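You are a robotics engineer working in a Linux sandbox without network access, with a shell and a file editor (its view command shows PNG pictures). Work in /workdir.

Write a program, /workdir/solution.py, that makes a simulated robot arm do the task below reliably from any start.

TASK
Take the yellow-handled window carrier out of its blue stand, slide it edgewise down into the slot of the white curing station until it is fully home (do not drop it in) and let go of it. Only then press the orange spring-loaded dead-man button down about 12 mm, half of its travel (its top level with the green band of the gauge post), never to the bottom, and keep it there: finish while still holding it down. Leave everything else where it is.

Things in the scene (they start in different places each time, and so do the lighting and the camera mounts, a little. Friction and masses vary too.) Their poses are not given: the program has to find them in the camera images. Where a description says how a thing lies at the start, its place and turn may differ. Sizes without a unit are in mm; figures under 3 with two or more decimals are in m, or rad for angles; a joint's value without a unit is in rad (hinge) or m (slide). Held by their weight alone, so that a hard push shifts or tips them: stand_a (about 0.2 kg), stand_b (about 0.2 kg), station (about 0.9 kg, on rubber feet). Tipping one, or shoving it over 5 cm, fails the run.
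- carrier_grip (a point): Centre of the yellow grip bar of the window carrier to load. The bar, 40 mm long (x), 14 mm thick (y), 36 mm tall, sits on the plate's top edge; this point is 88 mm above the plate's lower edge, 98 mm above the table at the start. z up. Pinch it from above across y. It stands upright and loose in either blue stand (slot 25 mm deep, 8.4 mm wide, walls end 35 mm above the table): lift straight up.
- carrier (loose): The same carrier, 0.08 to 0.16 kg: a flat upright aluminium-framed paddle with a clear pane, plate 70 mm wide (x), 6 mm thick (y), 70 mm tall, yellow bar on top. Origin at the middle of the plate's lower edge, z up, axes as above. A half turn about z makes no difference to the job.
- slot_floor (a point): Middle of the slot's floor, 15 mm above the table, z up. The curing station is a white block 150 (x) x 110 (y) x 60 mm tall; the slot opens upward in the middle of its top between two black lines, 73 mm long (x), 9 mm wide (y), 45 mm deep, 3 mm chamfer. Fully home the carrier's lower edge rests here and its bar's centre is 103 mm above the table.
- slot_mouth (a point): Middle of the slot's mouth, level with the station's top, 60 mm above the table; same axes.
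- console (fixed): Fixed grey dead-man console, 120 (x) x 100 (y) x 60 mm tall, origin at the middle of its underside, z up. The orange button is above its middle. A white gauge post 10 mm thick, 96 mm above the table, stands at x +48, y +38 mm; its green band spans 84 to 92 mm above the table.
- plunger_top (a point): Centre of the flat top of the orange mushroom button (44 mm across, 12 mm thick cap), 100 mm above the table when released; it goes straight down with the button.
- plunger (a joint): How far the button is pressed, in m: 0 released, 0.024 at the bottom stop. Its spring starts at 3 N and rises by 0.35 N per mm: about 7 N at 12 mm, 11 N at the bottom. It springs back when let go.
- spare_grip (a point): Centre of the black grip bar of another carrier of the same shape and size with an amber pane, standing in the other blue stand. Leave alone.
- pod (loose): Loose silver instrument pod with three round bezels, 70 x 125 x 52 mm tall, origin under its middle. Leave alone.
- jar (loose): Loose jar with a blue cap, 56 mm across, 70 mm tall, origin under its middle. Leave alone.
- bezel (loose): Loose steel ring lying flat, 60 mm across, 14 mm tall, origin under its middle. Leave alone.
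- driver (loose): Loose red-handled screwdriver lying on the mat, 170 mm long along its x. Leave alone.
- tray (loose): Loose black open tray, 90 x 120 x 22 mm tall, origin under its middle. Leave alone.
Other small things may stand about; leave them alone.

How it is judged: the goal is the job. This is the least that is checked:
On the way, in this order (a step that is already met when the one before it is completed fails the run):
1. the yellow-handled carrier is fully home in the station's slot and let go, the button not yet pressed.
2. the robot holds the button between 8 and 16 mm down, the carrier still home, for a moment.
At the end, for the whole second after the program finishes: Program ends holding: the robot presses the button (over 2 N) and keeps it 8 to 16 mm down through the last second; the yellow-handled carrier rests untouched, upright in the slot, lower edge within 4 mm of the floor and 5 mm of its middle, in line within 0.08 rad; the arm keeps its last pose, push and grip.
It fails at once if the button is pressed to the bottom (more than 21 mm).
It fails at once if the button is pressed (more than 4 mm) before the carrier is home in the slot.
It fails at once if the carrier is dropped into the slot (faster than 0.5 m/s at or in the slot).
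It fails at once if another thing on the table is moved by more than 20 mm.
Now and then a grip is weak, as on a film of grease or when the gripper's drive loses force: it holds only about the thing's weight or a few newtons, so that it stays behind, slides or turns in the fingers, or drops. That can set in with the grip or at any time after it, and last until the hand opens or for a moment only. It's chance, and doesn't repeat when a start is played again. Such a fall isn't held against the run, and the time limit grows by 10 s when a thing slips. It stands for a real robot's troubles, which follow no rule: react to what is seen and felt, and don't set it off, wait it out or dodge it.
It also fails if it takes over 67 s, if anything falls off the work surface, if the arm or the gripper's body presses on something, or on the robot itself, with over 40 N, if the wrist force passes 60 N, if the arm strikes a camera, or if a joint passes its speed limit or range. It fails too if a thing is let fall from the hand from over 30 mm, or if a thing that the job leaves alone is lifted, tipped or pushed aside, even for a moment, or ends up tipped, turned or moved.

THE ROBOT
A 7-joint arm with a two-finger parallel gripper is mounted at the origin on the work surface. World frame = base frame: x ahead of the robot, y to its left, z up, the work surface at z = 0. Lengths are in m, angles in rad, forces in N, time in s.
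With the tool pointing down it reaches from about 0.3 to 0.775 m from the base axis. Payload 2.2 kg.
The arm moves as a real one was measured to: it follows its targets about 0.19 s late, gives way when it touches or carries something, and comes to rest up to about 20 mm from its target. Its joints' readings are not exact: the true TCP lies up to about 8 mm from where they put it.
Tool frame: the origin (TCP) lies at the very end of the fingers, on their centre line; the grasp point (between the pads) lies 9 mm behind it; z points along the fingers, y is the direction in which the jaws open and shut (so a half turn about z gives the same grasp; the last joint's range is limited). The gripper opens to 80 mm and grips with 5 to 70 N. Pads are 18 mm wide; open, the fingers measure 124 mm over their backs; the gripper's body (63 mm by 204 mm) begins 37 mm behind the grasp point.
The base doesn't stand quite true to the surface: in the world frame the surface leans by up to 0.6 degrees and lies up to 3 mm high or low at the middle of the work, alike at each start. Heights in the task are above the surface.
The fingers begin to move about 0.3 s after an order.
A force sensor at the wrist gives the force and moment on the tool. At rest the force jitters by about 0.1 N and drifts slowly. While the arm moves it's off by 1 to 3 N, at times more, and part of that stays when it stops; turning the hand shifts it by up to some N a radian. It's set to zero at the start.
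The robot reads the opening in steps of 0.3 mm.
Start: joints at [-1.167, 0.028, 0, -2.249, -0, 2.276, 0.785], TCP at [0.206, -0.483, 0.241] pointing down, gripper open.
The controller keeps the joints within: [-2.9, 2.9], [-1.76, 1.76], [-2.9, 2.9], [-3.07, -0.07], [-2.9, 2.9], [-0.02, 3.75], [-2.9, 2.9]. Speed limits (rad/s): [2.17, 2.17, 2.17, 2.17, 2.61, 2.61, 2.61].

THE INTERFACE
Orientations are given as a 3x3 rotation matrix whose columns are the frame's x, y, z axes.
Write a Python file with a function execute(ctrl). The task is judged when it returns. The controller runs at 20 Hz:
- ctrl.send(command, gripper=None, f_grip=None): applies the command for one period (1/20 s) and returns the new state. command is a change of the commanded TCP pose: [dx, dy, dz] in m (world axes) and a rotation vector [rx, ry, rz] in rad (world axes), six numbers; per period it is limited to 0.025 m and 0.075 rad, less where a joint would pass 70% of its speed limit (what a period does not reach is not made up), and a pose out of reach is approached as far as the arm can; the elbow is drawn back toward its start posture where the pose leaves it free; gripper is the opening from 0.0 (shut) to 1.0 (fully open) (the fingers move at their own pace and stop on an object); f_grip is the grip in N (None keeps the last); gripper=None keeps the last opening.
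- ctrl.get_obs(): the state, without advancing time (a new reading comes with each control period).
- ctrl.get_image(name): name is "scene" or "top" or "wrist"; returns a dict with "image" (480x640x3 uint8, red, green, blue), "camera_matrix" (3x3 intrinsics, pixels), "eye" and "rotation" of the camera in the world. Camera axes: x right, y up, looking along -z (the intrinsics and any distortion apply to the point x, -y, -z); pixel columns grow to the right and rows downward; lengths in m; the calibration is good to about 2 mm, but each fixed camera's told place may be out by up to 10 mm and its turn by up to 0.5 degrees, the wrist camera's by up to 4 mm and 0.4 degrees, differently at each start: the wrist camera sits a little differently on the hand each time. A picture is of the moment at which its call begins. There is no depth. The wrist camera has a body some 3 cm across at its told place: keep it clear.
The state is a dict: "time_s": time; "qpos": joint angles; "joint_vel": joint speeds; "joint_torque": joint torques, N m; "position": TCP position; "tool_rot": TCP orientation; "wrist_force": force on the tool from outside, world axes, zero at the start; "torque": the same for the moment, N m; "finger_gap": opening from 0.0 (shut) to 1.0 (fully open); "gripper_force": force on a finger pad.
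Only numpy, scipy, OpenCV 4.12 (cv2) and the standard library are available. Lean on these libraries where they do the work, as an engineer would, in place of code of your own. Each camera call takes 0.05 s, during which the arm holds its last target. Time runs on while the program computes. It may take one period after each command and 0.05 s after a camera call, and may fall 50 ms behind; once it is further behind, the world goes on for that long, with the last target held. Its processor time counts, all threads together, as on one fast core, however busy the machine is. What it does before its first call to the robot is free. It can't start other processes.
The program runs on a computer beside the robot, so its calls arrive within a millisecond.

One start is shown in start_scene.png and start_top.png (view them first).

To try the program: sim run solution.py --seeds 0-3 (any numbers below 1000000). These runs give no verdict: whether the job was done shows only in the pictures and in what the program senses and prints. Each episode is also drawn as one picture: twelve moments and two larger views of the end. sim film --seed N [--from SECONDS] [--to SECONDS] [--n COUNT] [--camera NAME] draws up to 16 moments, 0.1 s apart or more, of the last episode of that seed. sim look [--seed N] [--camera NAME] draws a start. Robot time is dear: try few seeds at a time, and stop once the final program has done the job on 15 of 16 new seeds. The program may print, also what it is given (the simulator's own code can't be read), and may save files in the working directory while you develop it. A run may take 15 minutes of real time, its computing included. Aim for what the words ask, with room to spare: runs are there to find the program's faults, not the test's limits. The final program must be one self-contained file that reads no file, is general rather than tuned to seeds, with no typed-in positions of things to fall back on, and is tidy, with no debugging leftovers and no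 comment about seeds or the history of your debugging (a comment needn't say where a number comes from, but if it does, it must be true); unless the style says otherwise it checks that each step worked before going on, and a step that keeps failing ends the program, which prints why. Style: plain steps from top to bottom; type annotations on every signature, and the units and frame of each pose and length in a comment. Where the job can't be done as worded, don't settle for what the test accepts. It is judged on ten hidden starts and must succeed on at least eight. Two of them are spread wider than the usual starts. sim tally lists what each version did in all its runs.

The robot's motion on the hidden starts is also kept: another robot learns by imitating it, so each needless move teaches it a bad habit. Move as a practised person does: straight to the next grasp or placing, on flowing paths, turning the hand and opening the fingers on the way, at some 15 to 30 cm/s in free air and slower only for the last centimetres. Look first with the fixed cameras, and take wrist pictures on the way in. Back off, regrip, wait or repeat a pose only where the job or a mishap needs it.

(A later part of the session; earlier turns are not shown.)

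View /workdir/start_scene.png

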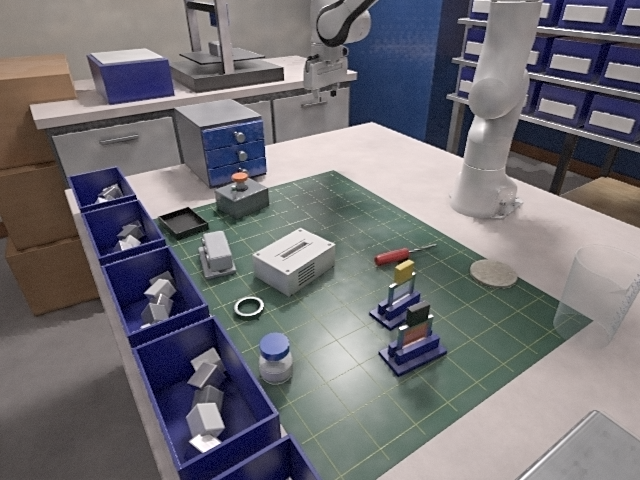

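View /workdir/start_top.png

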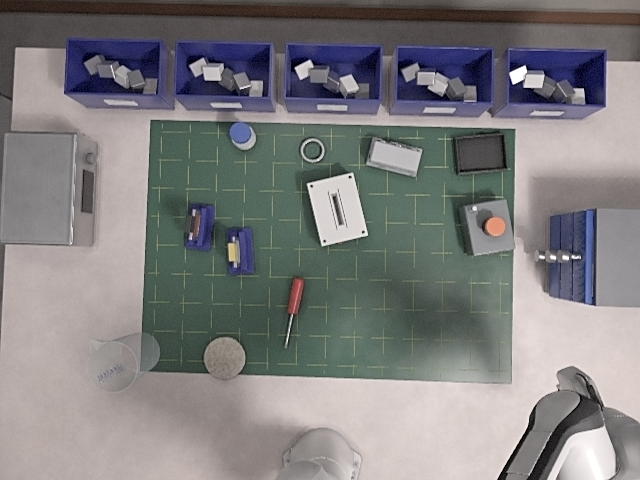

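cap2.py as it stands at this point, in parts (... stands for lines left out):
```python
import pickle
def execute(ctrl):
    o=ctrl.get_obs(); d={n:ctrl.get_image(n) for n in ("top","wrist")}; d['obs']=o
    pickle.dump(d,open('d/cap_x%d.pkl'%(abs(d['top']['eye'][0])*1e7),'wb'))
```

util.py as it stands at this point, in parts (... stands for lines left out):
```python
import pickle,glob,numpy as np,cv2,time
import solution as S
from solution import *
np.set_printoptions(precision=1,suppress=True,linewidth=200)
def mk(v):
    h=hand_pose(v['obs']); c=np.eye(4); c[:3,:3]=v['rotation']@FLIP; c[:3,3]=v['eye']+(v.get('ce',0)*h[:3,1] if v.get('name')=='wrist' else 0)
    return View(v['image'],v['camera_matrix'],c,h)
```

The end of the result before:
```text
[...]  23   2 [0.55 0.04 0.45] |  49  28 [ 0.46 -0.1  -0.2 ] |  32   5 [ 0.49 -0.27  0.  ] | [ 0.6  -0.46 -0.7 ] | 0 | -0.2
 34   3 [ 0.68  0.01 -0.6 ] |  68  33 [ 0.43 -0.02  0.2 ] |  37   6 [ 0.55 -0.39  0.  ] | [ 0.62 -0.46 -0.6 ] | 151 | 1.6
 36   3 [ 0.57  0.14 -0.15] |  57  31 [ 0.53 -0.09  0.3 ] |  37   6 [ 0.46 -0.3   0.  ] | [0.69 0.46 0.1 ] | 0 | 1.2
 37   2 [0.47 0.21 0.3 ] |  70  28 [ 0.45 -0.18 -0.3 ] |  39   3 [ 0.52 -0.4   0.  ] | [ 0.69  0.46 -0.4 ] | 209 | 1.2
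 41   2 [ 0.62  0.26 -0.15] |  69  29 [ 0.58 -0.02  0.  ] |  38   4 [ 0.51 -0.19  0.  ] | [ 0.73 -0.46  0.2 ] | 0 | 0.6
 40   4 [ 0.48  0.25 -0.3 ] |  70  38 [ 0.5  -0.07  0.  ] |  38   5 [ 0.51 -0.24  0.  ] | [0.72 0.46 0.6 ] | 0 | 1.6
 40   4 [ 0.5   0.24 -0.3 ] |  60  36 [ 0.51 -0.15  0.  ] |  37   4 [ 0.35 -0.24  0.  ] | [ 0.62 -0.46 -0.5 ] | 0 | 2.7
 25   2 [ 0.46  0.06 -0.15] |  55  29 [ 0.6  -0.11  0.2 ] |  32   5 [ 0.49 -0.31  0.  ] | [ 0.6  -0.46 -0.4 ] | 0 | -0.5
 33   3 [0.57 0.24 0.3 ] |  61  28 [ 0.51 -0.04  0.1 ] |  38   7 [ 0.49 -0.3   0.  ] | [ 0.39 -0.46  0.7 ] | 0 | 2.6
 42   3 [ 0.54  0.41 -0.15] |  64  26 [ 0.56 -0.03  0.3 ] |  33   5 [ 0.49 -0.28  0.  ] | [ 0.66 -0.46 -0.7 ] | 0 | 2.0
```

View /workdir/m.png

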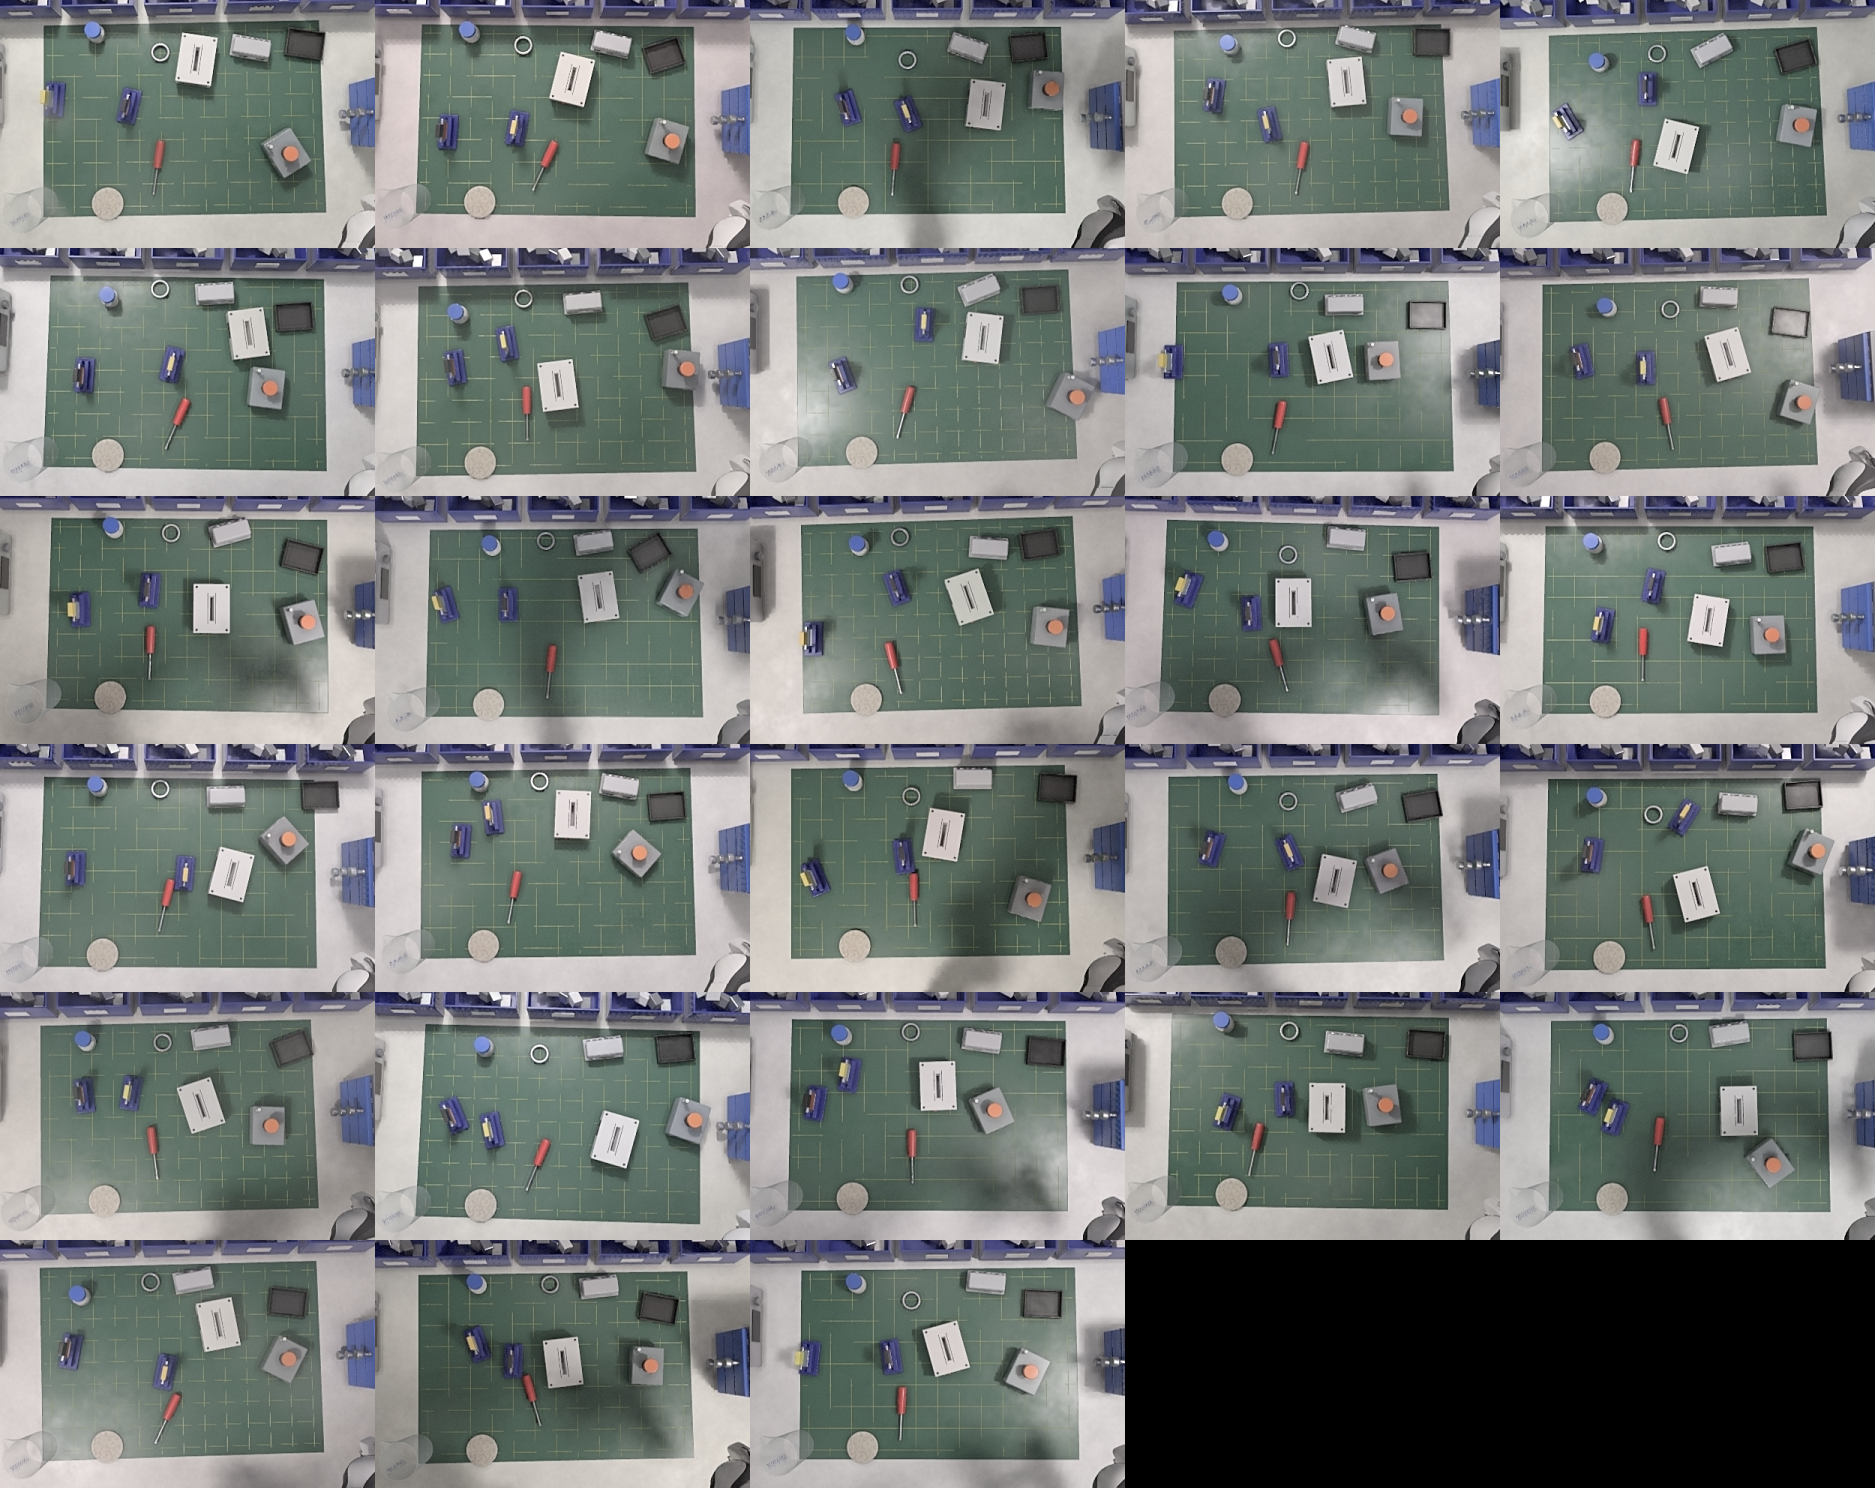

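```bash
cd /workdir; cat > solution.py <<'E'
"""Load the yellow-handled carrier into the curing station, then hold the dead-man button half down.

Lengths are in m, angles in rad, forces in N, times in s. A pose is a 4x4 matrix or the six numbers
(x, y, z, yaw, pitch, roll). Frames:
  world    the robot's base frame
  hand     origin at the TCP; the tool frame turned over, so z is up and x points to the wrist camera
  carrier  origin at the centre of the grip bar, x along the bar, z up
  station  origin at the middle of the slot's mouth, x along the slot, z up
"""
from dataclasses import dataclass
from itertools import product
from typing import Any, Callable

import cv2
import numpy as np
from scipy.optimize import least_squares
from scipy.spatial.transform import Rotation

Array = np.ndarray
Area = tuple[float, float, float, float]    # m, world frame: least x, least y, greatest x, greatest y
Shape = Callable[[Array, Array], Array]     # which points (|x|, |y| in m, own frame) belong to a face

# The things, all in m
BAR_HALF = np.array([0.020, 0.007, 0.018])  # half sizes of the grip bar, carrier frame
BAR_BEVEL = 0.0014
BAR_CORNERS = np.array([np.array(signs) * (BAR_HALF - BAR_BEVEL * (1 - axis))     # carrier frame
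                        for signs in product((-1, 1), repeat=3) for axis in np.eye(3)])
BAR_RIDGE = (BAR_HALF[None] - BAR_BEVEL / 2) * [1, 0, 1]  # carrier frame: the top's end on the camera's side
SHOULDER = np.array([0.035, 0.003, -0.018])  # carrier frame: a top corner of the plate
PLATE_DROP = 0.088                          # bar centre above the plate's lower edge
BAR_Z = 0.098                               # bar centre above the table, in the stand
STATION_Z, SLOT_DEPTH = 0.060, 0.045        # slot mouth above the table and above the slot's floor
HOME_Z = PLATE_DROP - SLOT_DEPTH            # bar centre when home, station frame
SCREWS = np.array([[x, y, 0.0] for x in (-0.066, 0.066) for y in (-0.046, 0.046)])  # station frame
SCREW_SIZE = 0.0075                         # across a screw's head
BUTTON_Z, BUTTON_RADIUS = 0.100, 0.022      # the released button's top above the table, and its radius
PRESS_DEPTH = 0.012
WORK_AREA = (0.20, -0.56, 0.84, 0.56)       # world frame: what the top picture is searched over

# How far a pose may be out before it is measured: x, y, z (m), yaw, pitch, roll (rad)
STANDING_SPREAD = np.array([0.03, 0.03, 0.008, 0.3, 0.002, 0.002])    # carrier, world frame
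HELD_SPREAD = np.array([0.01, 0.002, 0.01, 0.002, 0.2, 0.001])        # carrier, hand frame
STATION_ROUGH = np.array([0.03, 0.03, 0.01, 0.15, 0.012, 0.012])      # station, world frame, first sight
STATION_FINE = np.array([0.005, 0.005, 0.003, 0.02, 0.005, 0.005])    # station, world frame, later

# The way the job is done
OPENING = 0.045                             # m, for going round the bar
GRIP_FORCE = 50.0                           # N
GRIP_DEPTH = 0.012                          # m, TCP below the bar's centre
LIFT = 0.125                                # m, takes the plate over the spare carrier
HOVER = 0.008                               # m, lower edge above the mouth at the last picture
SPEED, TURN_SPEED = 0.28, 0.9               # m/s and rad/s in free air
GRIP_TRIES = 4

# The robot
PERIOD = 0.05                               # s
FULL_OPENING = 0.080                        # m
FLIP = np.diag([1.0, -1.0, -1.0])           # tool axes <-> hand axes; camera axes <-> pinhole axes
LINKS = ((0, 0.333, 0), (0, 0, -np.pi / 2), (0, 0.316, np.pi / 2), (0.0825, 0, np.pi / 2),  # modified DH: m, m, rad
         (-0.0825, 0.384, -np.pi / 2), (0, 0, np.pi / 2), (0.088, 0, np.pi / 2))
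FLANGE_REACH, TCP_REACH = 0.107, 0.2194     # m beyond the last joint
JOINT_STIFFNESS = np.array([40, 30, 50, 25, 35, 25, 10])     # N m/rad
FLANGE_STIFFNESS = np.array([400, 400, 400, 15, 15, 15])     # N/m and N m/rad
JOINT_FRICTION = np.array([0, 0.8, 0, 0.95, 0.5, 0.72, 0])   # N m: the part that is made up for
CREEP = 0.012                               # rad/s: joint speed over which that part builds up

cv2.setNumThreads(1)


class StepFailed(Exception):
    """A step that did not work; the message says why."""


class Slipped(Exception):
    """The grip on the carrier has failed."""


# ---------------------------------------------------------------- poses

def to_matrix(pose: Array) -> Array:
    """Six numbers (m, rad) as a 4x4 pose in the same frame."""
    matrix = np.eye(4)
    matrix[:3, :3] = Rotation.from_euler("ZYX", pose[3:]).as_matrix()
    matrix[:3, 3] = pose[:3]
    return matrix


def to_numbers(matrix: Array) -> Array:
    """A 4x4 pose as six numbers (m, rad) in the same frame."""
    return np.r_[matrix[:3, 3], Rotation.from_matrix(matrix[:3, :3]).as_euler("ZYX")]


def transform(matrix: Array, points: Array) -> Array:
    """Points (m) given in a pose's own frame, in the frame that the pose is given in."""
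    return points @ matrix[:3, :3].T + matrix[:3, 3]


def raised(pose: Array, height: float) -> Array:
    """The pose (six numbers) moved by height (m) along its own z axis."""
    return np.r_[transform(to_matrix(pose), np.array([0.0, 0.0, height])), pose[3:]]


def hand_pose(state: dict[str, Any]) -> Array:
    """The hand's measured pose: 4x4, world frame."""
    matrix = np.eye(4)
    matrix[:3, :3] = np.asarray(state["tool_rot"]) @ FLIP
    matrix[:3, 3] = state["position"]
    return matrix


# ---------------------------------------------------------------- finding things in pictures

@dataclass
class View:
    """A picture with its camera."""
    image: Array        # red, green, blue
    intrinsics: Array   # pixels
    camera: Array       # 4x4, world frame; x right, y down, z ahead
    hand: Array         # 4x4, world frame: the hand when the picture was taken

    def project(self, points: Array) -> Array:
        """World points (m) as pixels (column, row)."""
        scaled = (points - self.camera[:3, 3]) @ self.camera[:3, :3] @ self.intrinsics.T
        return scaled[:, :2] / scaled[:, 2:]

    def pixel_size(self, point: Array) -> float:
        """About what one pixel spans (m) at a world point (m)."""
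        return float(np.linalg.norm(point - self.camera[:3, 3]) / self.intrinsics[0, 0])

    def from_above(self, channel: Array, z: float, area: Area, cell: float) -> Array:
        """A channel redrawn as a map of an area of the plane at world height z (m), cell (m) to a pixel."""
        plane = np.c_[[cell, 0, 0], [0, cell, 0], np.array([area[0], area[1], z]) - self.camera[:3, 3]]
        size = (int((area[2] - area[0]) / cell), int((area[3] - area[1]) / cell))
        return cv2.warpPerspective(channel, self.intrinsics @ self.camera[:3, :3].T @ plane, size,
                                   flags=cv2.INTER_LINEAR | cv2.WARP_INVERSE_MAP)


def yellowness(image: Array) -> Array:
    """How far each pixel is from grey toward the bar's yellow, in grey levels."""
    red, green, blue = cv2.split(image.astype(np.float32))
    too_red = np.maximum(0, red - green - 0.6 * (green - blue))
    too_green = np.maximum(0, green - red)
    return np.maximum(0, np.minimum(red, green) - blue - too_red - 2 * too_green)


def locate(view: View, channel: Array, name: str, z: float, shape: Shape, *,
           reach: float, cell: float, yaws: Array, least: float, area: Area = WORK_AREA) -> Array:
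    """World pose (six numbers) of the level face at height z (m) that stands out most in a channel.

    The face is compared with the ground within reach (m) of its middle, on a map of cell (m) to a pixel,
    at each of the yaws (rad), and must stand out by at least `least` grey levels.
    """
    chart = view.from_above(channel, z, area, cell)
    half = int(reach / cell)
    grid_x, grid_y = np.meshgrid(*[np.arange(-2 * half - 0.5, 2 * half + 1) * cell / 2] * 2)
    best, pose = least, None
    for yaw in yaws:
        cos, sin = np.cos(yaw), np.sin(yaw)
        inside = shape(abs(cos * grid_x + sin * grid_y), abs(cos * grid_y - sin * grid_x))
        stencil = cv2.resize(inside.astype(np.float32), (2 * half + 1,) * 2, interpolation=cv2.INTER_AREA)
        scores = cv2.matchTemplate(chart, (stencil - stencil.mean()) / stencil.sum(), cv2.TM_CCORR)
        _, score, _, (column, row) = cv2.minMaxLoc(scores)
        if score > best:
            best = score
            pose = np.array([area[0] + (column + half) * cell, area[1] + (row + half) * cell, z, yaw, 0, 0])
    if pose is None:
        raise StepFailed(f"the {name} is not to be seen")
    return pose


def locate_carrier(top: View) -> Array:
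    """Rough world pose of the carrier in its stand, from the top of its yellow bar."""
    face = locate(top, yellowness(top.image), "yellow bar", BAR_Z + BAR_HALF[2],
                  lambda x, y: (x < BAR_HALF[0]) & (y < BAR_HALF[1]),
                  reach=0.03, cell=0.0025, yaws=np.arange(-1.5, 1.6, 0.15), least=10.0)
    return raised(face, -BAR_HALF[2])


def locate_station(top: View) -> Array:
    """Rough world pose of the station: a pale rectangle, once wider pale ground is taken out."""
    pale = cv2.morphologyEx(top.image.min(axis=2), cv2.MORPH_TOPHAT, np.ones((65, 65), np.uint8))
    return locate(top, pale.astype(np.float32), "station", STATION_Z, lambda x, y: (x < 0.075) & (y < 0.055),
                  reach=0.10, cell=0.004, yaws=np.arange(-1.5, 1.6, 0.1), least=20.0)


def locate_button(view: View, area: Area = WORK_AREA) -> Array:
    """World pose of the released button's orange top."""
    red, green, blue = cv2.split(view.image.astype(np.float32))
    orange = np.maximum(0, np.minimum(red - green, 4 * (green - blue)))
    return locate(view, orange, "orange button", BUTTON_Z, lambda x, y: np.hypot(x, y) < BUTTON_RADIUS,
                  reach=0.034, cell=0.002, yaws=np.zeros(1), least=12.0, area=area)


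def drawers_beside(top: View, button: Array) -> bool:
    """Whether the tall blue drawers stand within the hand's span to the right of the button (world pose)."""
    blue = top.image[:, :, 2].astype(np.float32) - top.image[:, :, :2].max(axis=2)
    span = (button[0] - 0.11, button[1] - 0.165, button[0] + 0.11, button[1])
    return bool((top.from_above(blue, 0.0, span, 0.004) > 15).sum() > 20)


def camera_side_error(view: View) -> float:
    """How far (m, along the hand's y) the wrist camera sits from its told place.

    The fully open fingers, in the picture's lower corners, mirror each other about the hand's middle.
    """
    shade = np.log(cv2.GaussianBlur(view.image.max(axis=2).astype(np.float32), (0, 0), 1.0) + 15)
    edges = np.sqrt(np.hypot(cv2.Sobel(shade, -1, 1, 0), cv2.Sobel(shade, -1, 0, 1)))
    last_column = 599
    mirrored_right = cv2.flip(edges[350:472, 440:last_column + 1], 1)
    scores = cv2.matchTemplate(edges[342:, :240], mirrored_right, cv2.TM_CCOEFF_NORMED)
    middle = (cv2.minMaxLoc(scores)[3][0] + last_column) / 2
    pads = transform(view.hand, np.array([[0.0, 0.0, 0.009]]))  # m, world frame: the grasp point
    depth = (pads[0] - view.camera[:3, 3]) @ view.camera[:3, 2]
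    return float((middle - view.project(pads)[0, 0]) * depth / view.intrinsics[0, 0])


def measure_station(view: View, guess: Array, spread: Array) -> Array | None:
    """World pose of the station from its corner screws in a wrist picture; None if too few of them show.

    guess and the result are six numbers; spread (m, rad) is how far the guess may be out.
    """
    grey = cv2.GaussianBlur(view.image[:, :, 1], (3, 3), 0)
    ground = cv2.morphologyEx(grey, cv2.MORPH_CLOSE, np.ones((31, 31), np.uint8))
    _, _, stats, spots = cv2.connectedComponentsWithStats((grey < 0.82 * ground).astype(np.uint8))
    width, height, size = stats[:, 2:].T
    pixel = view.pixel_size(guess[:3])
    screw_sized = abs(np.sqrt(size / (np.pi / 4)) * pixel / SCREW_SIZE - 1) < 0.45
    spots = spots[screw_sized & (size > 0.66 * width * height) & (abs(width - height) < 0.25 * width)]

    # Lay each screw on each spot in turn, and keep the shift (m) that suits the other screws best.
    offsets = (spots - view.project(transform(to_matrix(guess), SCREWS))[:, None]) * pixel
    shifts = offsets[np.linalg.norm(offsets, axis=2) < 1.5 * spread[0] + 0.005]
    if not len(shifts):
        return None
    gaps = np.linalg.norm(offsets - shifts[:, None, None], axis=3)
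    tolerance = 0.005 + 0.1 * spread[3]  # m
    gaps = gaps[np.minimum(gaps.min(axis=2), tolerance).sum(axis=1).argmin()]
    found = gaps.min(axis=1) < tolerance
    if found.sum() < 2:
        return None
    screws, seen = SCREWS[found], spots[gaps.argmin(axis=1)[found]]

    def misfit(pose: Array) -> Array:
        return np.r_[(view.project(transform(to_matrix(pose), screws)) - seen).ravel() / 0.3, (pose - guess) / spread]

    fit = least_squares(misfit, guess, method="lm")
    return fit.x if abs(fit.fun).max() < 4 else None


def normals_of(directions: Array) -> Array:
    """Unit normals of directions in a picture."""
    return directions[:, ::-1] * [1, -1] / np.linalg.norm(directions, axis=1, keepdims=True)


def bar_outline(view: View, carrier: Array) -> tuple[Array, Array]:
    """The corners of the bar's outline for a pose (4x4, world frame): in m, carrier frame, and as pixels."""
    pixels = view.project(transform(carrier, BAR_CORNERS))
    order = cv2.convexHull(pixels.astype(np.float32), returnPoints=False).ravel()
    return BAR_CORNERS[order], pixels[order]


def yellow_patch(view: View, near: Array) -> Array | None:
    """Border pixels of the sizeable yellow patch nearest to a world point (m); None if there is none."""
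    share = yellowness(view.image) / (view.image[:, :, 1] + np.float32(10))
    # The plate's shoulder mirrors the bar's yellow, so only what is wider than the plate is kept.
    width = int(0.0085 / view.pixel_size(near)) | 1
    mask = cv2.morphologyEx((share > 0.17).astype(np.uint8), cv2.MORPH_OPEN, np.ones((7, width), np.uint8))
    borders = [border[:, 0] for border in cv2.findContours(mask, cv2.RETR_EXTERNAL, cv2.CHAIN_APPROX_NONE)[0]
               if cv2.contourArea(border) > 600]
    expected = view.project(near[None])[0]
    return min(borders, key=lambda border: np.linalg.norm(border.mean(axis=0) - expected), default=None)


def carrier_edges(view: View, carrier: Array) -> tuple[Array, Array]:
    """Points on the edges that show for a pose (4x4, world frame), and the edges' runs; m, carrier frame."""
    corners = bar_outline(view, carrier)[0]
    edges = [(start, run, int(np.linalg.norm(run) / 0.0015))
             for start, run in zip(corners, np.roll(corners, -1, axis=0) - corners) if np.linalg.norm(run) > 0.005]
    across, inward = np.array([0, -2 * SHOULDER[1], 0]), np.array([BAR_HALF[0] - SHOULDER[0], 0, 0])
    edges += [(SHOULDER, across, 10), (SHOULDER, inward, 4), (SHOULDER + across, inward, 4)]
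    points = np.vstack([start + np.outer(np.linspace(0.2, 0.8, count), run) for start, run, count in edges])
    return points, np.vstack([np.tile(run, (count, 1)) for _, run, count in edges])


def snap_to_edges(colours: Array, pixels: Array, normals: Array, reach: float) -> tuple[Array, Array]:
    """How far (pixels) along each normal the strongest edge within reach lies, and how strong it is."""
    offsets = np.arange(-reach - 0.5, reach + 0.51, 0.25)
    lines = (pixels[:, None] + offsets[:, None] * normals[:, None]).astype(np.float32)
    profiles = cv2.remap(colours, lines, None, cv2.INTER_CUBIC, borderMode=cv2.BORDER_REPLICATE)
    slopes = np.linalg.norm(profiles[:, 4:] - profiles[:, :-4], axis=2)
    best = (slopes * np.exp(-0.5 * (offsets[2:-2] / reach) ** 2)).argmax(axis=1)
    return offsets[2:-2][best], slopes[np.arange(len(best)), best]


def ridge_row(view: View, carrier: Array) -> float:
    """Picture row of the bright bevel at the end of a held bar's top, near a rough pose (4x4, world frame)."""
    column, row = view.project(transform(carrier, BAR_RIDGE))[0]
    first = int(np.clip(row - 30, 0, view.image.shape[0] - 60))
    strip = cv2.getRectSubPix(view.image[:, :, 1], (31, 60), (column, first + 29.5), patchType=cv2.CV_32F)
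    lines = cv2.morphologyEx(strip.mean(axis=1, keepdims=True), cv2.MORPH_TOPHAT, np.ones((9, 1), np.uint8))
    return first + float(cv2.blur(lines, (1, 5)).argmax())


def measure_carrier(view: View, guess: Array, in_hand: bool) -> Array | None:
    """Pose of the carrier from a wrist picture; None if its bar doesn't show.

    guess and the result are six numbers: in the hand frame if in_hand, else in the world frame.
    The bar's outline is first laid on the yellow patch, then its edges are drawn onto the picture's.
    """
    frame, spread = (view.hand, HELD_SPREAD) if in_hand else (np.eye(4), STANDING_SPREAD)
    last_row = view.image.shape[0] - 4
    border = yellow_patch(view, transform(frame, guess[:3]))
    if border is None:
        return None
    border = border[border[:, 1] < last_row][::4]

    def solve(misfit: Callable[[Array], Array], start: Array) -> Array:
        return least_squares(lambda pose: np.r_[misfit(pose), (pose - guess) / spread], start, x_scale=spread,
                             loss="soft_l1", f_scale=0.5, max_nfev=15, ftol=3e-3).x

    def outside_outline(pose: Array) -> Array:
        corners = bar_outline(view, frame @ to_matrix(pose))[1]
        normals = normals_of(np.roll(corners, -1, axis=0) - corners)
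        return (border @ normals.T - (corners * normals).sum(axis=1)).max(axis=1) + 0.5

    pose = solve(lambda pose: outside_outline(pose) / 8, guess)
    if np.median(abs(outside_outline(pose))) > 2.5:
        return None
    ridge = ridge_row(view, frame @ to_matrix(pose))
    colours = cv2.cvtColor(view.image, cv2.COLOR_RGB2YCrCb).astype(np.float32)
    for reach in (4.0, 2.0):  # pixels
        carrier = frame @ to_matrix(pose)
        points, runs = carrier_edges(view, carrier)
        pixels = view.project(transform(carrier, points))
        normals = normals_of(view.project(transform(carrier, points + 0.1 * runs)) - pixels)
        offsets, strengths = snap_to_edges(colours, pixels, normals, reach)
        lines = (pixels * normals).sum(axis=1) + offsets
        weights = np.minimum(strengths / 15, 1.0) * (pixels[:, 1] < last_row)
        if in_hand:  # the bar's far end is out of the picture, and the ridge shows its pitch instead
            points, normals = np.vstack([points, BAR_RIDGE]), np.vstack([normals, [0, 1]])
            lines, weights = np.r_[lines, ridge], np.r_[weights, 2.0]
        pose = solve(lambda pose: weights * (
            (view.project(transform(frame @ to_matrix(pose), points)) * normals).sum(axis=1) - lines), pose)
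    return pose


# ---------------------------------------------------------------- moving the arm

@dataclass
class Stroke:
    """One smooth change of the hand's target; strokes that overlap in time add up to a flowing path."""
    change: Array    # six numbers (m, rad), world frame
    start: float     # s
    duration: float  # s
    ramp: float      # s spent speeding up, and again slowing down

    def done(self, time: float) -> float:
        """The share (0 to 1) of the change that is made by a time (s)."""
        def run_up(elapsed: float) -> float:
            phase = min(max(elapsed / self.ramp, 0.0), 1.0)
            return self.ramp * (phase ** 3 - phase ** 4 / 2) + max(elapsed - self.ramp, 0.0)

        elapsed, slowing = min(time - self.start, self.duration), self.duration - self.ramp
        return (run_up(elapsed) - run_up(elapsed - slowing)) / slowing


def jacobian(joints: Array, reach: float) -> Array:
    """6x7: velocity and spin (world axes) per joint speed, of the point reach (m) beyond the last joint."""
    link, axes, origins = np.eye(4), [], []
    for (length, offset, twist), angle in zip(LINKS, joints):
        cos, sin, cos_t, sin_t = np.cos(angle), np.sin(angle), np.cos(twist), np.sin(twist)
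        link = link @ [[cos, -sin, 0, length], [sin * cos_t, cos * cos_t, -sin_t, -offset * sin_t],
                       [sin * sin_t, cos * sin_t, cos_t, offset * cos_t], [0, 0, 0, 1]]
        axes.append(link[:3, 2])
        origins.append(link[:3, 3])
    return np.hstack([np.cross(axes, origins[-1] + reach * axes[-1] - np.array(origins)), axes]).T


def friction_lead(joints: Array, yaw: float, rate: Array) -> Array:
    """How far the command must run ahead to overcome the joints' friction if the hand is to move at a rate.

    The result (m, rad) and rate (m/s, rad/s) are six numbers, world frame, for a hand pointing down at yaw.
    """
    tip, flange = jacobian(joints, TCP_REACH), jacobian(joints, FLANGE_REACH)
    tip[3:] = np.array([[0, 0, 1], [-np.sin(yaw), np.cos(yaw), 0], [np.cos(yaw), np.sin(yaw), 0]]) @ tip[3:]
    stiffness = np.diag(JOINT_STIFFNESS) + flange.T @ np.diag(FLANGE_STIFFNESS) @ flange
    torques = JOINT_FRICTION * np.tanh(np.linalg.pinv(tip) @ rate / CREEP)
    return tip @ np.linalg.solve(stiffness, torques)


class Arm:
    """Leads the hand along strokes, and makes up for the arm's lag, friction and sag."""

    STEP_LIMIT = (0.024, 0.07)                       # m and rad per period
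    TRIM_LIMIT = np.array([0.03] * 3 + [0.08] * 3)   # m and rad
    DELAY, DAMPING, INERTIA = 0.075, 0.125, 0.013    # s, s, s^2: the arm as a delayed mass on a spring
    GAIN, TRIM_RATE = 0.4, 2.3                       # feedback on the error (1) and on its sum (1/s)
    CATCH_UP = 5.0                                   # 1/s: turns an error into a rate for the friction lead

    def __init__(self, ctrl: Any) -> None:
        self.ctrl = ctrl
        self.state = ctrl.get_obs()
        self.origin = self.pose       # six numbers, world frame: where the strokes begin
        self.command = self.pose      # six numbers, world frame: what the controller has been told
        self.trim = np.zeros(6)       # m and rad, world frame: summed error
        self.drag = np.zeros(6)       # m and rad, world frame: smoothed friction lead
        self.feedback = np.ones(6)    # 0 on the axes where contact is to guide the hand
        self.strokes: list[Stroke] = []
        self.opening = FULL_OPENING   # m
        self.holding = False          # whether the carrier ought to be between the fingers
        self.camera_error = 0.0       # m along the hand's y

    @property
    def time(self) -> float:
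        """Time of the latest reading, s."""
        return float(self.state["time_s"])

    @property
    def pose(self) -> Array:
        """The hand's measured pose: six numbers, world frame."""
        return to_numbers(hand_pose(self.state))

    @property
    def goal(self) -> Array:
        """Where the strokes end: six numbers, world frame."""
        return self.origin + sum(stroke.change for stroke in self.strokes)

    @property
    def gap(self) -> float:
        """The measured opening, m."""
        return float(self.state["finger_gap"]) * FULL_OPENING

    @property
    def firm(self) -> bool:
        """Whether the fingers press with most of the force they were told."""
        return bool(self.state["gripper_force"] > 0.6 * GRIP_FORCE)

    @property
    def force(self) -> Array:
        """Force on the hand, the sensor's offset included: N, world axes."""
        return np.array(self.state["wrist_force"])

    def target(self, time: float) -> Array:
        """The hand's target at a time (s): six numbers, world frame."""
        return self.origin + sum(stroke.change * stroke.done(time) for stroke in self.strokes)

    def head_for(self, goal: Array, speed: float = SPEED, ramp: float = 0.45) -> float:
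        """Add a stroke to a goal (six numbers, world frame) at up to speed (m/s); returns its end time (s)."""
        change = goal - self.goal
        duration = ramp + max(np.linalg.norm(change[:3]) / speed, np.linalg.norm(change[3:]) / TURN_SPEED, ramp)
        self.strokes.append(Stroke(change, self.time + PERIOD, duration, ramp))
        return self.time + PERIOD + duration

    def halt(self) -> None:
        """Drop the strokes and hold the hand where a contact has stopped it."""
        self.origin, self.strokes = self.pose, []

    def brake(self, ramp: float = 0.3) -> None:
        """Drop the strokes and let the hand's motion run out over ramp (s)."""
        here = self.target(self.time)
        change = (self.target(self.time + PERIOD) - here) / PERIOD * ramp
        self.origin, self.strokes = here - change / 2, [Stroke(change, self.time - ramp, 2 * ramp, ramp)]

    def step(self, ahead: float = 0.0) -> None:
        """Run one control period, aiming ahead (s) further along the path than usual."""
        self.state = self.ctrl.get_obs()
        if self.holding and self.gap < BAR_HALF[1]:
            raise Slipped
        now, soon, later = (self.target(self.time + ahead + periods * PERIOD) for periods in range(3))
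        lead = self.DAMPING * (later - now) / (2 * PERIOD) + self.INERTIA * (later - 2 * soon + now) / PERIOD ** 2
        error = self.feedback * (self.target(self.time - self.DELAY) - self.pose)
        self.trim = np.clip(self.trim + self.TRIM_RATE * PERIOD * error, -self.TRIM_LIMIT, self.TRIM_LIMIT)
        rate = (later - soon) / PERIOD + self.CATCH_UP * error
        self.drag += 0.6 * (friction_lead(self.state["qpos"], soon[3], rate) - self.drag)
        change = soon + lead + self.drag + self.trim + self.GAIN * error - self.command
        for part, limit in zip((change[:3], change[3:]), self.STEP_LIMIT):
            part *= limit / max(np.linalg.norm(part), limit)
        before, self.command = self.command, self.command + change
        turn = Rotation.from_euler("ZYX", self.command[3:]) * Rotation.from_euler("ZYX", before[3:]).inv()
        self.state = self.ctrl.send(np.r_[change[:3], turn.as_rotvec()], self.opening / FULL_OPENING, GRIP_FORCE)

    def run_until(self, time: float, stop: Callable[[], bool] = lambda: False) -> bool:
        """Carry on until a time (s), or until stop() holds; returns whether it does."""
        while not stop():
            if self.time >= time - PERIOD / 2:
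                return False
            self.step()
        return True

    def look(self, name: str = "wrist") -> View:
        """Take a picture. The command stands still meanwhile, so a moving hand is first sent a little ahead."""
        if any(self.time < stroke.start + stroke.duration for stroke in self.strokes):
            self.step(ahead=PERIOD / 2)
        hand = hand_pose(self.ctrl.get_obs())
        shot = self.ctrl.get_image(name)
        self.state = self.ctrl.get_obs()
        camera = np.eye(4)
        camera[:3, :3] = np.asarray(shot["rotation"]) @ FLIP
        camera[:3, 3] = shot["eye"] + (self.camera_error * hand[:3, 1] if name == "wrist" else 0.0)
        return View(shot["image"], np.asarray(shot["camera_matrix"]), camera, hand)


# ---------------------------------------------------------------- what is known of the scene

@dataclass
class Scene:
    """The latest measurements. Poses are six numbers (m, rad)."""
    carrier: Array       # world frame: where it was last seen standing
    station: Array       # world frame
    button: Array        # world frame: its top, released
    cramped: bool        # whether the drawers are close to the button
    held: Array          # hand frame: the carrier while it is gripped

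    def see_standing(self, view: View) -> None:
        """Measure the carrier, standing upright about where it is thought to be."""
        seen = measure_carrier(view, self.carrier, in_hand=False)
        if seen is None or not -0.025 < seen[2] - self.carrier[2] < SLOT_DEPTH:
            raise StepFailed("the carrier is not standing upright below the hand")
        self.carrier = seen * [1, 1, 1, 1, 0, 0]

    def see_held(self, view: View, least_turn: float = 0.09) -> None:
        """Follow the carrier's sliding and turning in the fingers; a turn under least_turn (rad) is noise."""
        seen = measure_carrier(view, self.held, in_hand=True)
        if seen is not None:
            pitch = seen[4] if abs(seen[4] - self.held[4]) > least_turn else self.held[4]
            self.held = np.r_[seen[:3], 0.0, pitch, 0.0]

    def see_station(self, view: View, spread: Array) -> bool:
        """Measure the station, which may be out by spread (m, rad); returns whether the picture showed it."""
        seen = measure_station(view, self.station, spread)
        if seen is not None:
            self.station = seen
        return seen is not None

    def over_slot(self, height: float) -> Array:
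        """World pose of the hand that has the carrier's lower edge height (m) above the slot's mouth."""
        # The carrier took its pitch from the table that the station stands on, so that needs no change.
        carrier = raised(self.station, PLATE_DROP + height) * [1, 1, 1, 1, 0, 1]
        return to_numbers(to_matrix(carrier) @ np.linalg.inv(to_matrix(self.held)))

    def edge_height(self, hand: Array) -> float:
        """Height (m) of the held carrier's lower edge above the slot's mouth, for a hand pose (world frame)."""
        return float(hand[2] - self.over_slot(0.0)[2])

    def carrier_is_home(self) -> bool:
        """Whether the carrier was last seen standing on the slot's floor (it may lean there a little)."""
        x, y, z = transform(np.linalg.inv(to_matrix(self.station)), self.carrier[:3])  # m, station frame
        return bool(abs(x) < 0.007 and abs(y) < 0.010 and abs(z - HOME_Z) < 0.005)


# ---------------------------------------------------------------- the steps

def survey(arm: Arm) -> Scene:
    """Find the things with the top camera, and the wrist camera's offset from the fingers."""
    top = arm.look("top")
    carrier, station = locate_carrier(top), locate_station(top)
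    arm.camera_error = camera_side_error(arm.look())
    button = locate_button(top)
    return Scene(carrier, station, button, drawers_beside(top, button), held=np.zeros(6))


def approach_carrier(arm: Arm, scene: Scene) -> None:
    """Come in over the bar, measuring it on the way down."""
    rough = scene.carrier
    arm.opening = OPENING
    arm.run_until(arm.head_for(raised(rough, 0.08), ramp=0.6) - 0.38)
    scene.see_standing(arm.look())
    arm.run_until(arm.head_for(raised(scene.carrier, 0.03), 0.12) - 0.38)
    scene.see_standing(arm.look())
    offset = scene.carrier[:3] - rough[:3]  # m, world frame: the top camera is out alike for all things
    scene.station[:3] += offset
    scene.button[:3] += offset


def grip_carrier(arm: Arm, scene: Scene) -> None:
    """Go down round the bar and pinch it."""
    arm.run_until(arm.head_for(raised(scene.carrier, -GRIP_DEPTH), 0.12) - 0.2)
    arm.opening = 0.0
    if not arm.run_until(arm.time + 1.0, lambda: arm.firm) or abs(arm.gap - 2 * BAR_HALF[1]) > 0.003:
        raise Slipped
    arm.holding = True
    # The pads centre the bar and square it up, which leaves its x, z and pitch to the way it stood.
    scene.held = to_numbers(np.linalg.inv(to_matrix(arm.pose)) @ to_matrix(scene.carrier)) * [1, 0, 1, 0, 1, 0]


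def lift_carrier(arm: Arm, scene: Scene) -> None:
    """Draw the carrier straight up out of its stand, unless the grip fades while it can still be left there."""
    start = arm.pose
    end = arm.head_for(raised(arm.goal, LIFT), 0.2)
    arm.run_until(end, lambda: not arm.firm or arm.pose[2] > start[2] + 0.002)
    if not arm.firm:
        raise Slipped
    arm.run_until(end - 0.62)
    scene.see_held(arm.look())


def carry_to_slot(arm: Arm, scene: Scene) -> float:
    """Carry it over the station and down toward the slot; returns when (s) it will be just above the mouth."""
    above = scene.over_slot(0.0)
    arm.run_until(arm.head_for(np.r_[above[:2], arm.goal[2], above[3:]], ramp=0.5) - 0.45)
    if not any(scene.see_station(arm.look(), STATION_ROUGH) for _ in range(5)):
        raise StepFailed("the wrist camera doesn't find the station")
    arm.run_until(arm.head_for(scene.over_slot(0.03), 0.12) - 0.4)
    view = arm.look()
    scene.see_station(view, STATION_FINE)
    scene.see_held(view)
    return arm.head_for(scene.over_slot(HOVER), 0.12, 0.4)


def slide_down(arm: Arm, scene: Scene, shift: float) -> None:
    """Slide the carrier into the slot, shift (m) along it from the middle, until something stops it."""
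    free = arm.force  # N, world axes: the reading without contact

    def stopped() -> bool:
        force, height = arm.force - free, scene.edge_height(arm.pose)
        if height < 0:  # the slot guides the carrier from here on, and the hand gives way to it
            arm.feedback[[0, 1, 3, 4, 5]] = 0
            arm.trim[:2] += 0.0002 * (force[:2] - np.clip(force[:2], -1, 1))
        return force[2] > (4.0 if height < 0.002 - SLOT_DEPTH else 12.0)

    along = shift * np.r_[to_matrix(scene.station)[:3, 0], 0, 0, 0]  # m, world frame
    # Slowly through the mouth, briskly down the slot, slowly onto the floor: height (m), speed (m/s), overlap (s).
    for height, speed, overlap in ((-0.003, 0.03, 0.3), (0.008 - SLOT_DEPTH, 0.07, 0.35),
                                   (-0.005 - SLOT_DEPTH, 0.02, -0.15)):
        if arm.run_until(arm.head_for(scene.over_slot(height) + along, speed, 0.35) - overlap, stopped):
            break
    arm.halt()
    arm.feedback[:] = 1


def insert_carrier(arm: Arm, scene: Scene) -> None:
    """Take the held carrier to the floor of the slot, lining it up afresh if it catches on the way."""
    arrival = carry_to_slot(arm, scene)
    for shift in (0.0, 0.0, 0.003, -0.003):  # m along the slot
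        arm.run_until(arrival - 0.25)
        scene.see_station(arm.look(), STATION_FINE)
        slide_down(arm, scene, shift)
        scene.see_held(arm.look(), least_turn=0.04)
        if scene.edge_height(arm.pose) < 0.003 - SLOT_DEPTH:
            scene.carrier = raised(scene.station, HOME_Z)
            return
        print("The carrier stopped short of the slot's floor.")
        arrival = arm.head_for(scene.over_slot(HOVER), 0.08, 0.35) + 0.3
    raise StepFailed("the carrier keeps catching on the slot")


def stop_after_slip(arm: Arm, scene: Scene) -> None:
    """Bring the hand to rest, and judge from where it is whether the carrier is in its stand or in the slot."""
    print("The grip on the carrier slipped.")
    arm.feedback[:] = 1
    arm.brake()
    if np.linalg.norm(arm.pose[:2] - scene.station[:2]) < np.linalg.norm(arm.pose[:2] - scene.carrier[:2]):
        scene.carrier = raised(scene.station, HOME_Z)


def let_go(arm: Arm, scene: Scene) -> None:
    """Open the fingers, rise clear of the bar, and see on the way how the carrier stands."""
    arm.holding, arm.opening = False, OPENING
    if not arm.run_until(arm.time + 1.5, lambda: arm.gap > 2 * BAR_HALF[1] + 0.004):
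        raise StepFailed("the fingers don't open")
    clear = arm.goal
    clear[2] = scene.carrier[2] + 0.05
    arm.run_until(arm.head_for(clear, 0.2) - 0.4)
    scene.see_standing(arm.look())


def load_carrier(arm: Arm, scene: Scene) -> None:
    """Move the carrier from its stand to the slot's floor, taking a new grip after a slip."""
    for _ in range(GRIP_TRIES):
        try:
            grip_carrier(arm, scene)
            lift_carrier(arm, scene)
            insert_carrier(arm, scene)
        except Slipped:
            stop_after_slip(arm, scene)
        let_go(arm, scene)
        if scene.carrier_is_home():
            return
    raise StepFailed(f"the carrier is not home after {GRIP_TRIES} grips")


def press_button(arm: Arm, scene: Scene) -> None:
    """Feel for the button with the shut fingertips, push it half down and leave the arm holding it there."""
    arm.opening = 0.0
    yaw = 1.2 if scene.cramped else arm.goal[3]  # rad, world frame: the hand's narrow side to the drawers
    button = np.r_[scene.button[:3], yaw, 0.0, 0.0]
    arm.run_until(arm.head_for(raised(button, 0.05), ramp=0.5) - 0.4)
    nearby = (button[0] - 0.07, button[1] - 0.07, button[0] + 0.07, button[1] + 0.07)
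    button[:2] = locate_button(arm.look(), nearby)[:2]
    arm.run_until(arm.head_for(raised(button, 0.008), 0.12) - 0.35)
    free = arm.force[2]  # N: the reading without contact
    if not arm.run_until(arm.head_for(raised(button, -0.018), 0.025, 0.3) + 0.3, lambda: arm.force[2] - free > 2):
        raise StepFailed("the fingers meet no button")
    touch_z = arm.pose[2]  # m, world frame: the spring holds the button up until the push passes 3 N
    arm.trim[2] -= 0.003   # m: about what the arm gives under that push
    button[2] = touch_z - PRESS_DEPTH
    arm.run_until(arm.head_for(button, 0.025, 0.3) + 2.0, lambda: arm.pose[2] < button[2] + 0.001)
    arm.run_until(arm.time + 0.3)
    depth, push = touch_z - arm.pose[2], arm.force[2] - free
    if abs(depth - PRESS_DEPTH) > 0.003 or not 4.5 < push < 10:
        raise StepFailed(f"the button is {depth * 1000:.0f} mm down under {push:.1f} N")
    print(f"The carrier is home and the button is held {depth * 1000:.1f} mm down with {push:.1f} N.")


def execute(ctrl: Any) -> None:
    """Do the job, or print why it was given up."""
    arm = Arm(ctrl)
    try:
        scene = survey(arm)
        approach_carrier(arm, scene)
        load_carrier(arm, scene)
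        press_button(arm, scene)
    except StepFailed as reason:
        print(f"Stopped: {reason}.")
        arm.holding = False
        arm.brake()
        arm.run_until(arm.time + 0.5)
E
python3 - <<'E'
s=open('/workdir/mkdev.sh').read()
s=s.replace("def execute(ctrl):\n    import","""np.set_printoptions(precision=1,suppress=True,linewidth=200)
_mc=measure_carrier
def measure_carrier(v,g,in_hand):
    r=_mc(v,g,in_hand); a=_arms[0]
    if r is None or (in_hand and (abs(r-g)[:3].max()>.0025 or abs(r-g)[4]>.04 or not a.firm)): print('%.2f carrier'%a.time,in_hand,None if r is None else (r-g)*1000,round(a.state['gripper_force']))
    return r
_ms=measure_station
def measure_station(v,g,s):
    r=_ms(v,g,s)
    if r is None: print('%.2f no station'%_arms[0].time)
    return r
_sd=slide_down
def slide_down(arm,sc,sh):
    st=arm.step; f0=arm.force; seen=[]; F=[]
    def step(*a,**k):
        st(*a,**k); F.append(arm.force-f0)
        if not seen and sc.edge_height(arm.pose)<.001: seen.append(((to_matrix(arm.pose)-to_matrix(sc.over_slot(0)))@[0,0,-.075,1])[:2]*1000)
    arm.step=step
    try: _sd(arm,sc,sh)
    finally: del arm.step
    print('%.2f mouth'%arm.time,*seen,'maxF',abs(np.array(F[:-1])).max(0),F[-1],'h %.1f'%(sc.edge_height(arm.pose)*1000))
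_h=Scene.carrier_is_home
def _hh(s): print('   rel',transform(np.linalg.inv(to_matrix(s.station)),s.carrier[:3])*1000,s.cramped); return _h(s)
Scene.carrier_is_home=_hh
def execute(ctrl):
    import""")
open('/workdir/mkdev.sh','w').write(s)
E
python3 - <<'E'
from util import *
for f in sorted(glob.glob('d/cap_*')):
    d=pickle.load(open(f,'rb')); v=mk(dict(d['top'],obs=d['obs'])); print((locate_station(v)[[0,1,3]]*100).round().astype(int),end='')
E
sh mkdev.sh; sim run dev.py --seeds 1,2,3,11,13-16 2>&1 | grep -v drawn
```

```text
[ 45  -9 -20][60  0 20][ 46  -5 -20][ 49 -10  20][ 54 -10 -30][ 53 -16 -10][53  1 10][50  3  0][ 55  -5 -20][48 -6 10][ 44 -17 -10][ 59 -14  20][ 68  -4 -20][ 62  -4 -20][ 54 -20 -10][ 60 -12  10][ 43   2 -30][ 63 -18  10][46 -2 10][ 58 -16 -10][54 -6 20][ 56 -16  30][52 -8  0][ 58 -11  10][55 -9 30][54  2  0][ 50  -8 -20][ 49 -16 -30][ 65  -6 -10][ 58  -3 -20][ 46 -10 -20][43 -2 20][53 -9 30][ 45 -18 -30][58 -2  0][50 -7  0][ 51 -15   0][ 60 -11  20][51 -4 10][56 -3 30]seed 1: ran (15.61 s, 0.06 s of it while the program computed)
  peaks (forces smoothed over 0.04 s; joint_speed as a share of its limit): {'wrist_N': 2.43, 'joint_speed': 0.46}
  printed:
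    7.91 carrier True [-0.  -0.1 -0.1  0.  -3.6 -0.1] 25
    10.81 mouth [ 0.5 -0.1] maxF [0.6 0.7 3.9] [-0.4 -0.4  3.9] h -46.3
    10.86 carrier True [-0.  -0.   1.1  0.4 13.3  0.1] 25
       rel [ 1.3  1.7 43. ] True
    Stopped: the orange button is not to be seen.
    tag 2923
seed 2: ran (17.76 s, 0.06 s of it while the program computed)
  peaks (forces smoothed over 0.04 s; joint_speed as a share of its limit): {'wrist_N': 6.8, 'joint_speed': 0.3}
  printed:
    10.71 mouth [ 0.7 -0.5] maxF [0.7 0.5 1.1] [0.5 0.7 5. ] h -45.2
       rel [-0.5 -0.6 42.9] False
    The carrier is home and the button is held 11.1 mm down with 6.5 N.
    tag 7914
seed 3: ran (20.46 s, 0.06 s of it while the program computed)
  peaks (forces smoothed over 0.04 s; joint_speed as a share of its limit): {'wrist_N': 6.85, 'joint_speed': 0.29}
  printed:
    The grip on the carrier slipped.
       rel [-121.8  380.2   38.3] False
    13.41 mouth [0.4 0.3] maxF [0.4 0.6 0.7] [-0.8  0.3  5.5] h -45.1
       rel [ 0.4  1.6 41.7] False
    The carrier is home and the button is held 11.1 mm down with 7.0 N.
    tag 0478
seed 11: ran (18.01 s, 0.06 s of it while the program computed)
  peaks (forces smoothed over 0.04 s; joint_speed as a share of its limit): {'wrist_N': 7.13, 'joint_speed': 0.36}
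  printed:
    6.31 carrier True [-2.7  0.2 -0.2  0.1 -0.   0.2] 50
    11.11 mouth [-0.  0.] maxF [0.6 0.7 1.2] [-0.7  0.4  4.9] h -46.1
       rel [-0.1  1.1 44.3] False
    The carrier is home and the button is held 11.2 mm down with 7.0 N.
    tag 9848
seed 13: ran (18.35 s, 0.05 s of it while the program computed)
  peaks (forces smoothed over 0.04 s; joint_speed as a share of its limit): {'wrist_N': 7.03, 'joint_speed': 0.31}
  printed:
    11.05 mouth [0.6 0.3] maxF [0.5 0.4 1.5] [-0.5  0.6  6. ] h -45.2
       rel [ 0.7 -0.8 42.4] False
    The carrier is home and the button is held 11.0 mm down with 6.4 N.
    tag 9284
seed 14: ran (17.17 s, 0.07 s of it while the program computed)
  peaks (forces smoothed over 0.04 s; joint_speed as a share of its limit): {'wrist_N': 6.75, 'joint_speed': 0.29}
  printed:
    6.03 carrier True None 50
    7.62 carrier True None 50
    10.12 mouth [ 0.5 -1.2] maxF [0.8 1.4 0.6] [-0.7  0.6  5.8] h -45.1
    10.18 carrier True None 50
       rel [-2.  -0.7 42.2] False
    The carrier is home and the button is held 11.2 mm down with 6.8 N.
    tag 5565
seed 15: ran (17.55 s, 0.05 s of it while the program computed)
  peaks (forces smoothed over 0.04 s; joint_speed as a share of its limit): {'wrist_N': 7.5, 'joint_speed': 0.43}
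  printed:
    6.35 carrier True None 50
    8.50 carrier True None 50
    10.90 mouth [-0.2  0.2] maxF [0.7 0.4 1. ] [0.4 0.1 6.2] h -44.4
    10.95 carrier True None 50
       rel [-0.9  0.4 44.9] False
    The carrier is home and the button is held 11.3 mm down with 7.3 N.
    tag 4660
seed 16: ran (18.77 s, 0.07 s of it while the program computed)
  peaks (forces smoothed over 0.04 s; joint_speed as a share of its limit): {'wrist_N': 6.93, 'joint_speed': 0.41}
  printed:
    6.37 carrier True None 50
    10.97 mouth [-0.4 -0.9] maxF [0.5 0.4 0.8] [-0.3  0.9  7.1] h -45.5
       rel [-2.  -0.4 40.7] False
    The carrier is home and the button is held 11.1 mm down with 6.7 N.
    tag 3000
8 run
```

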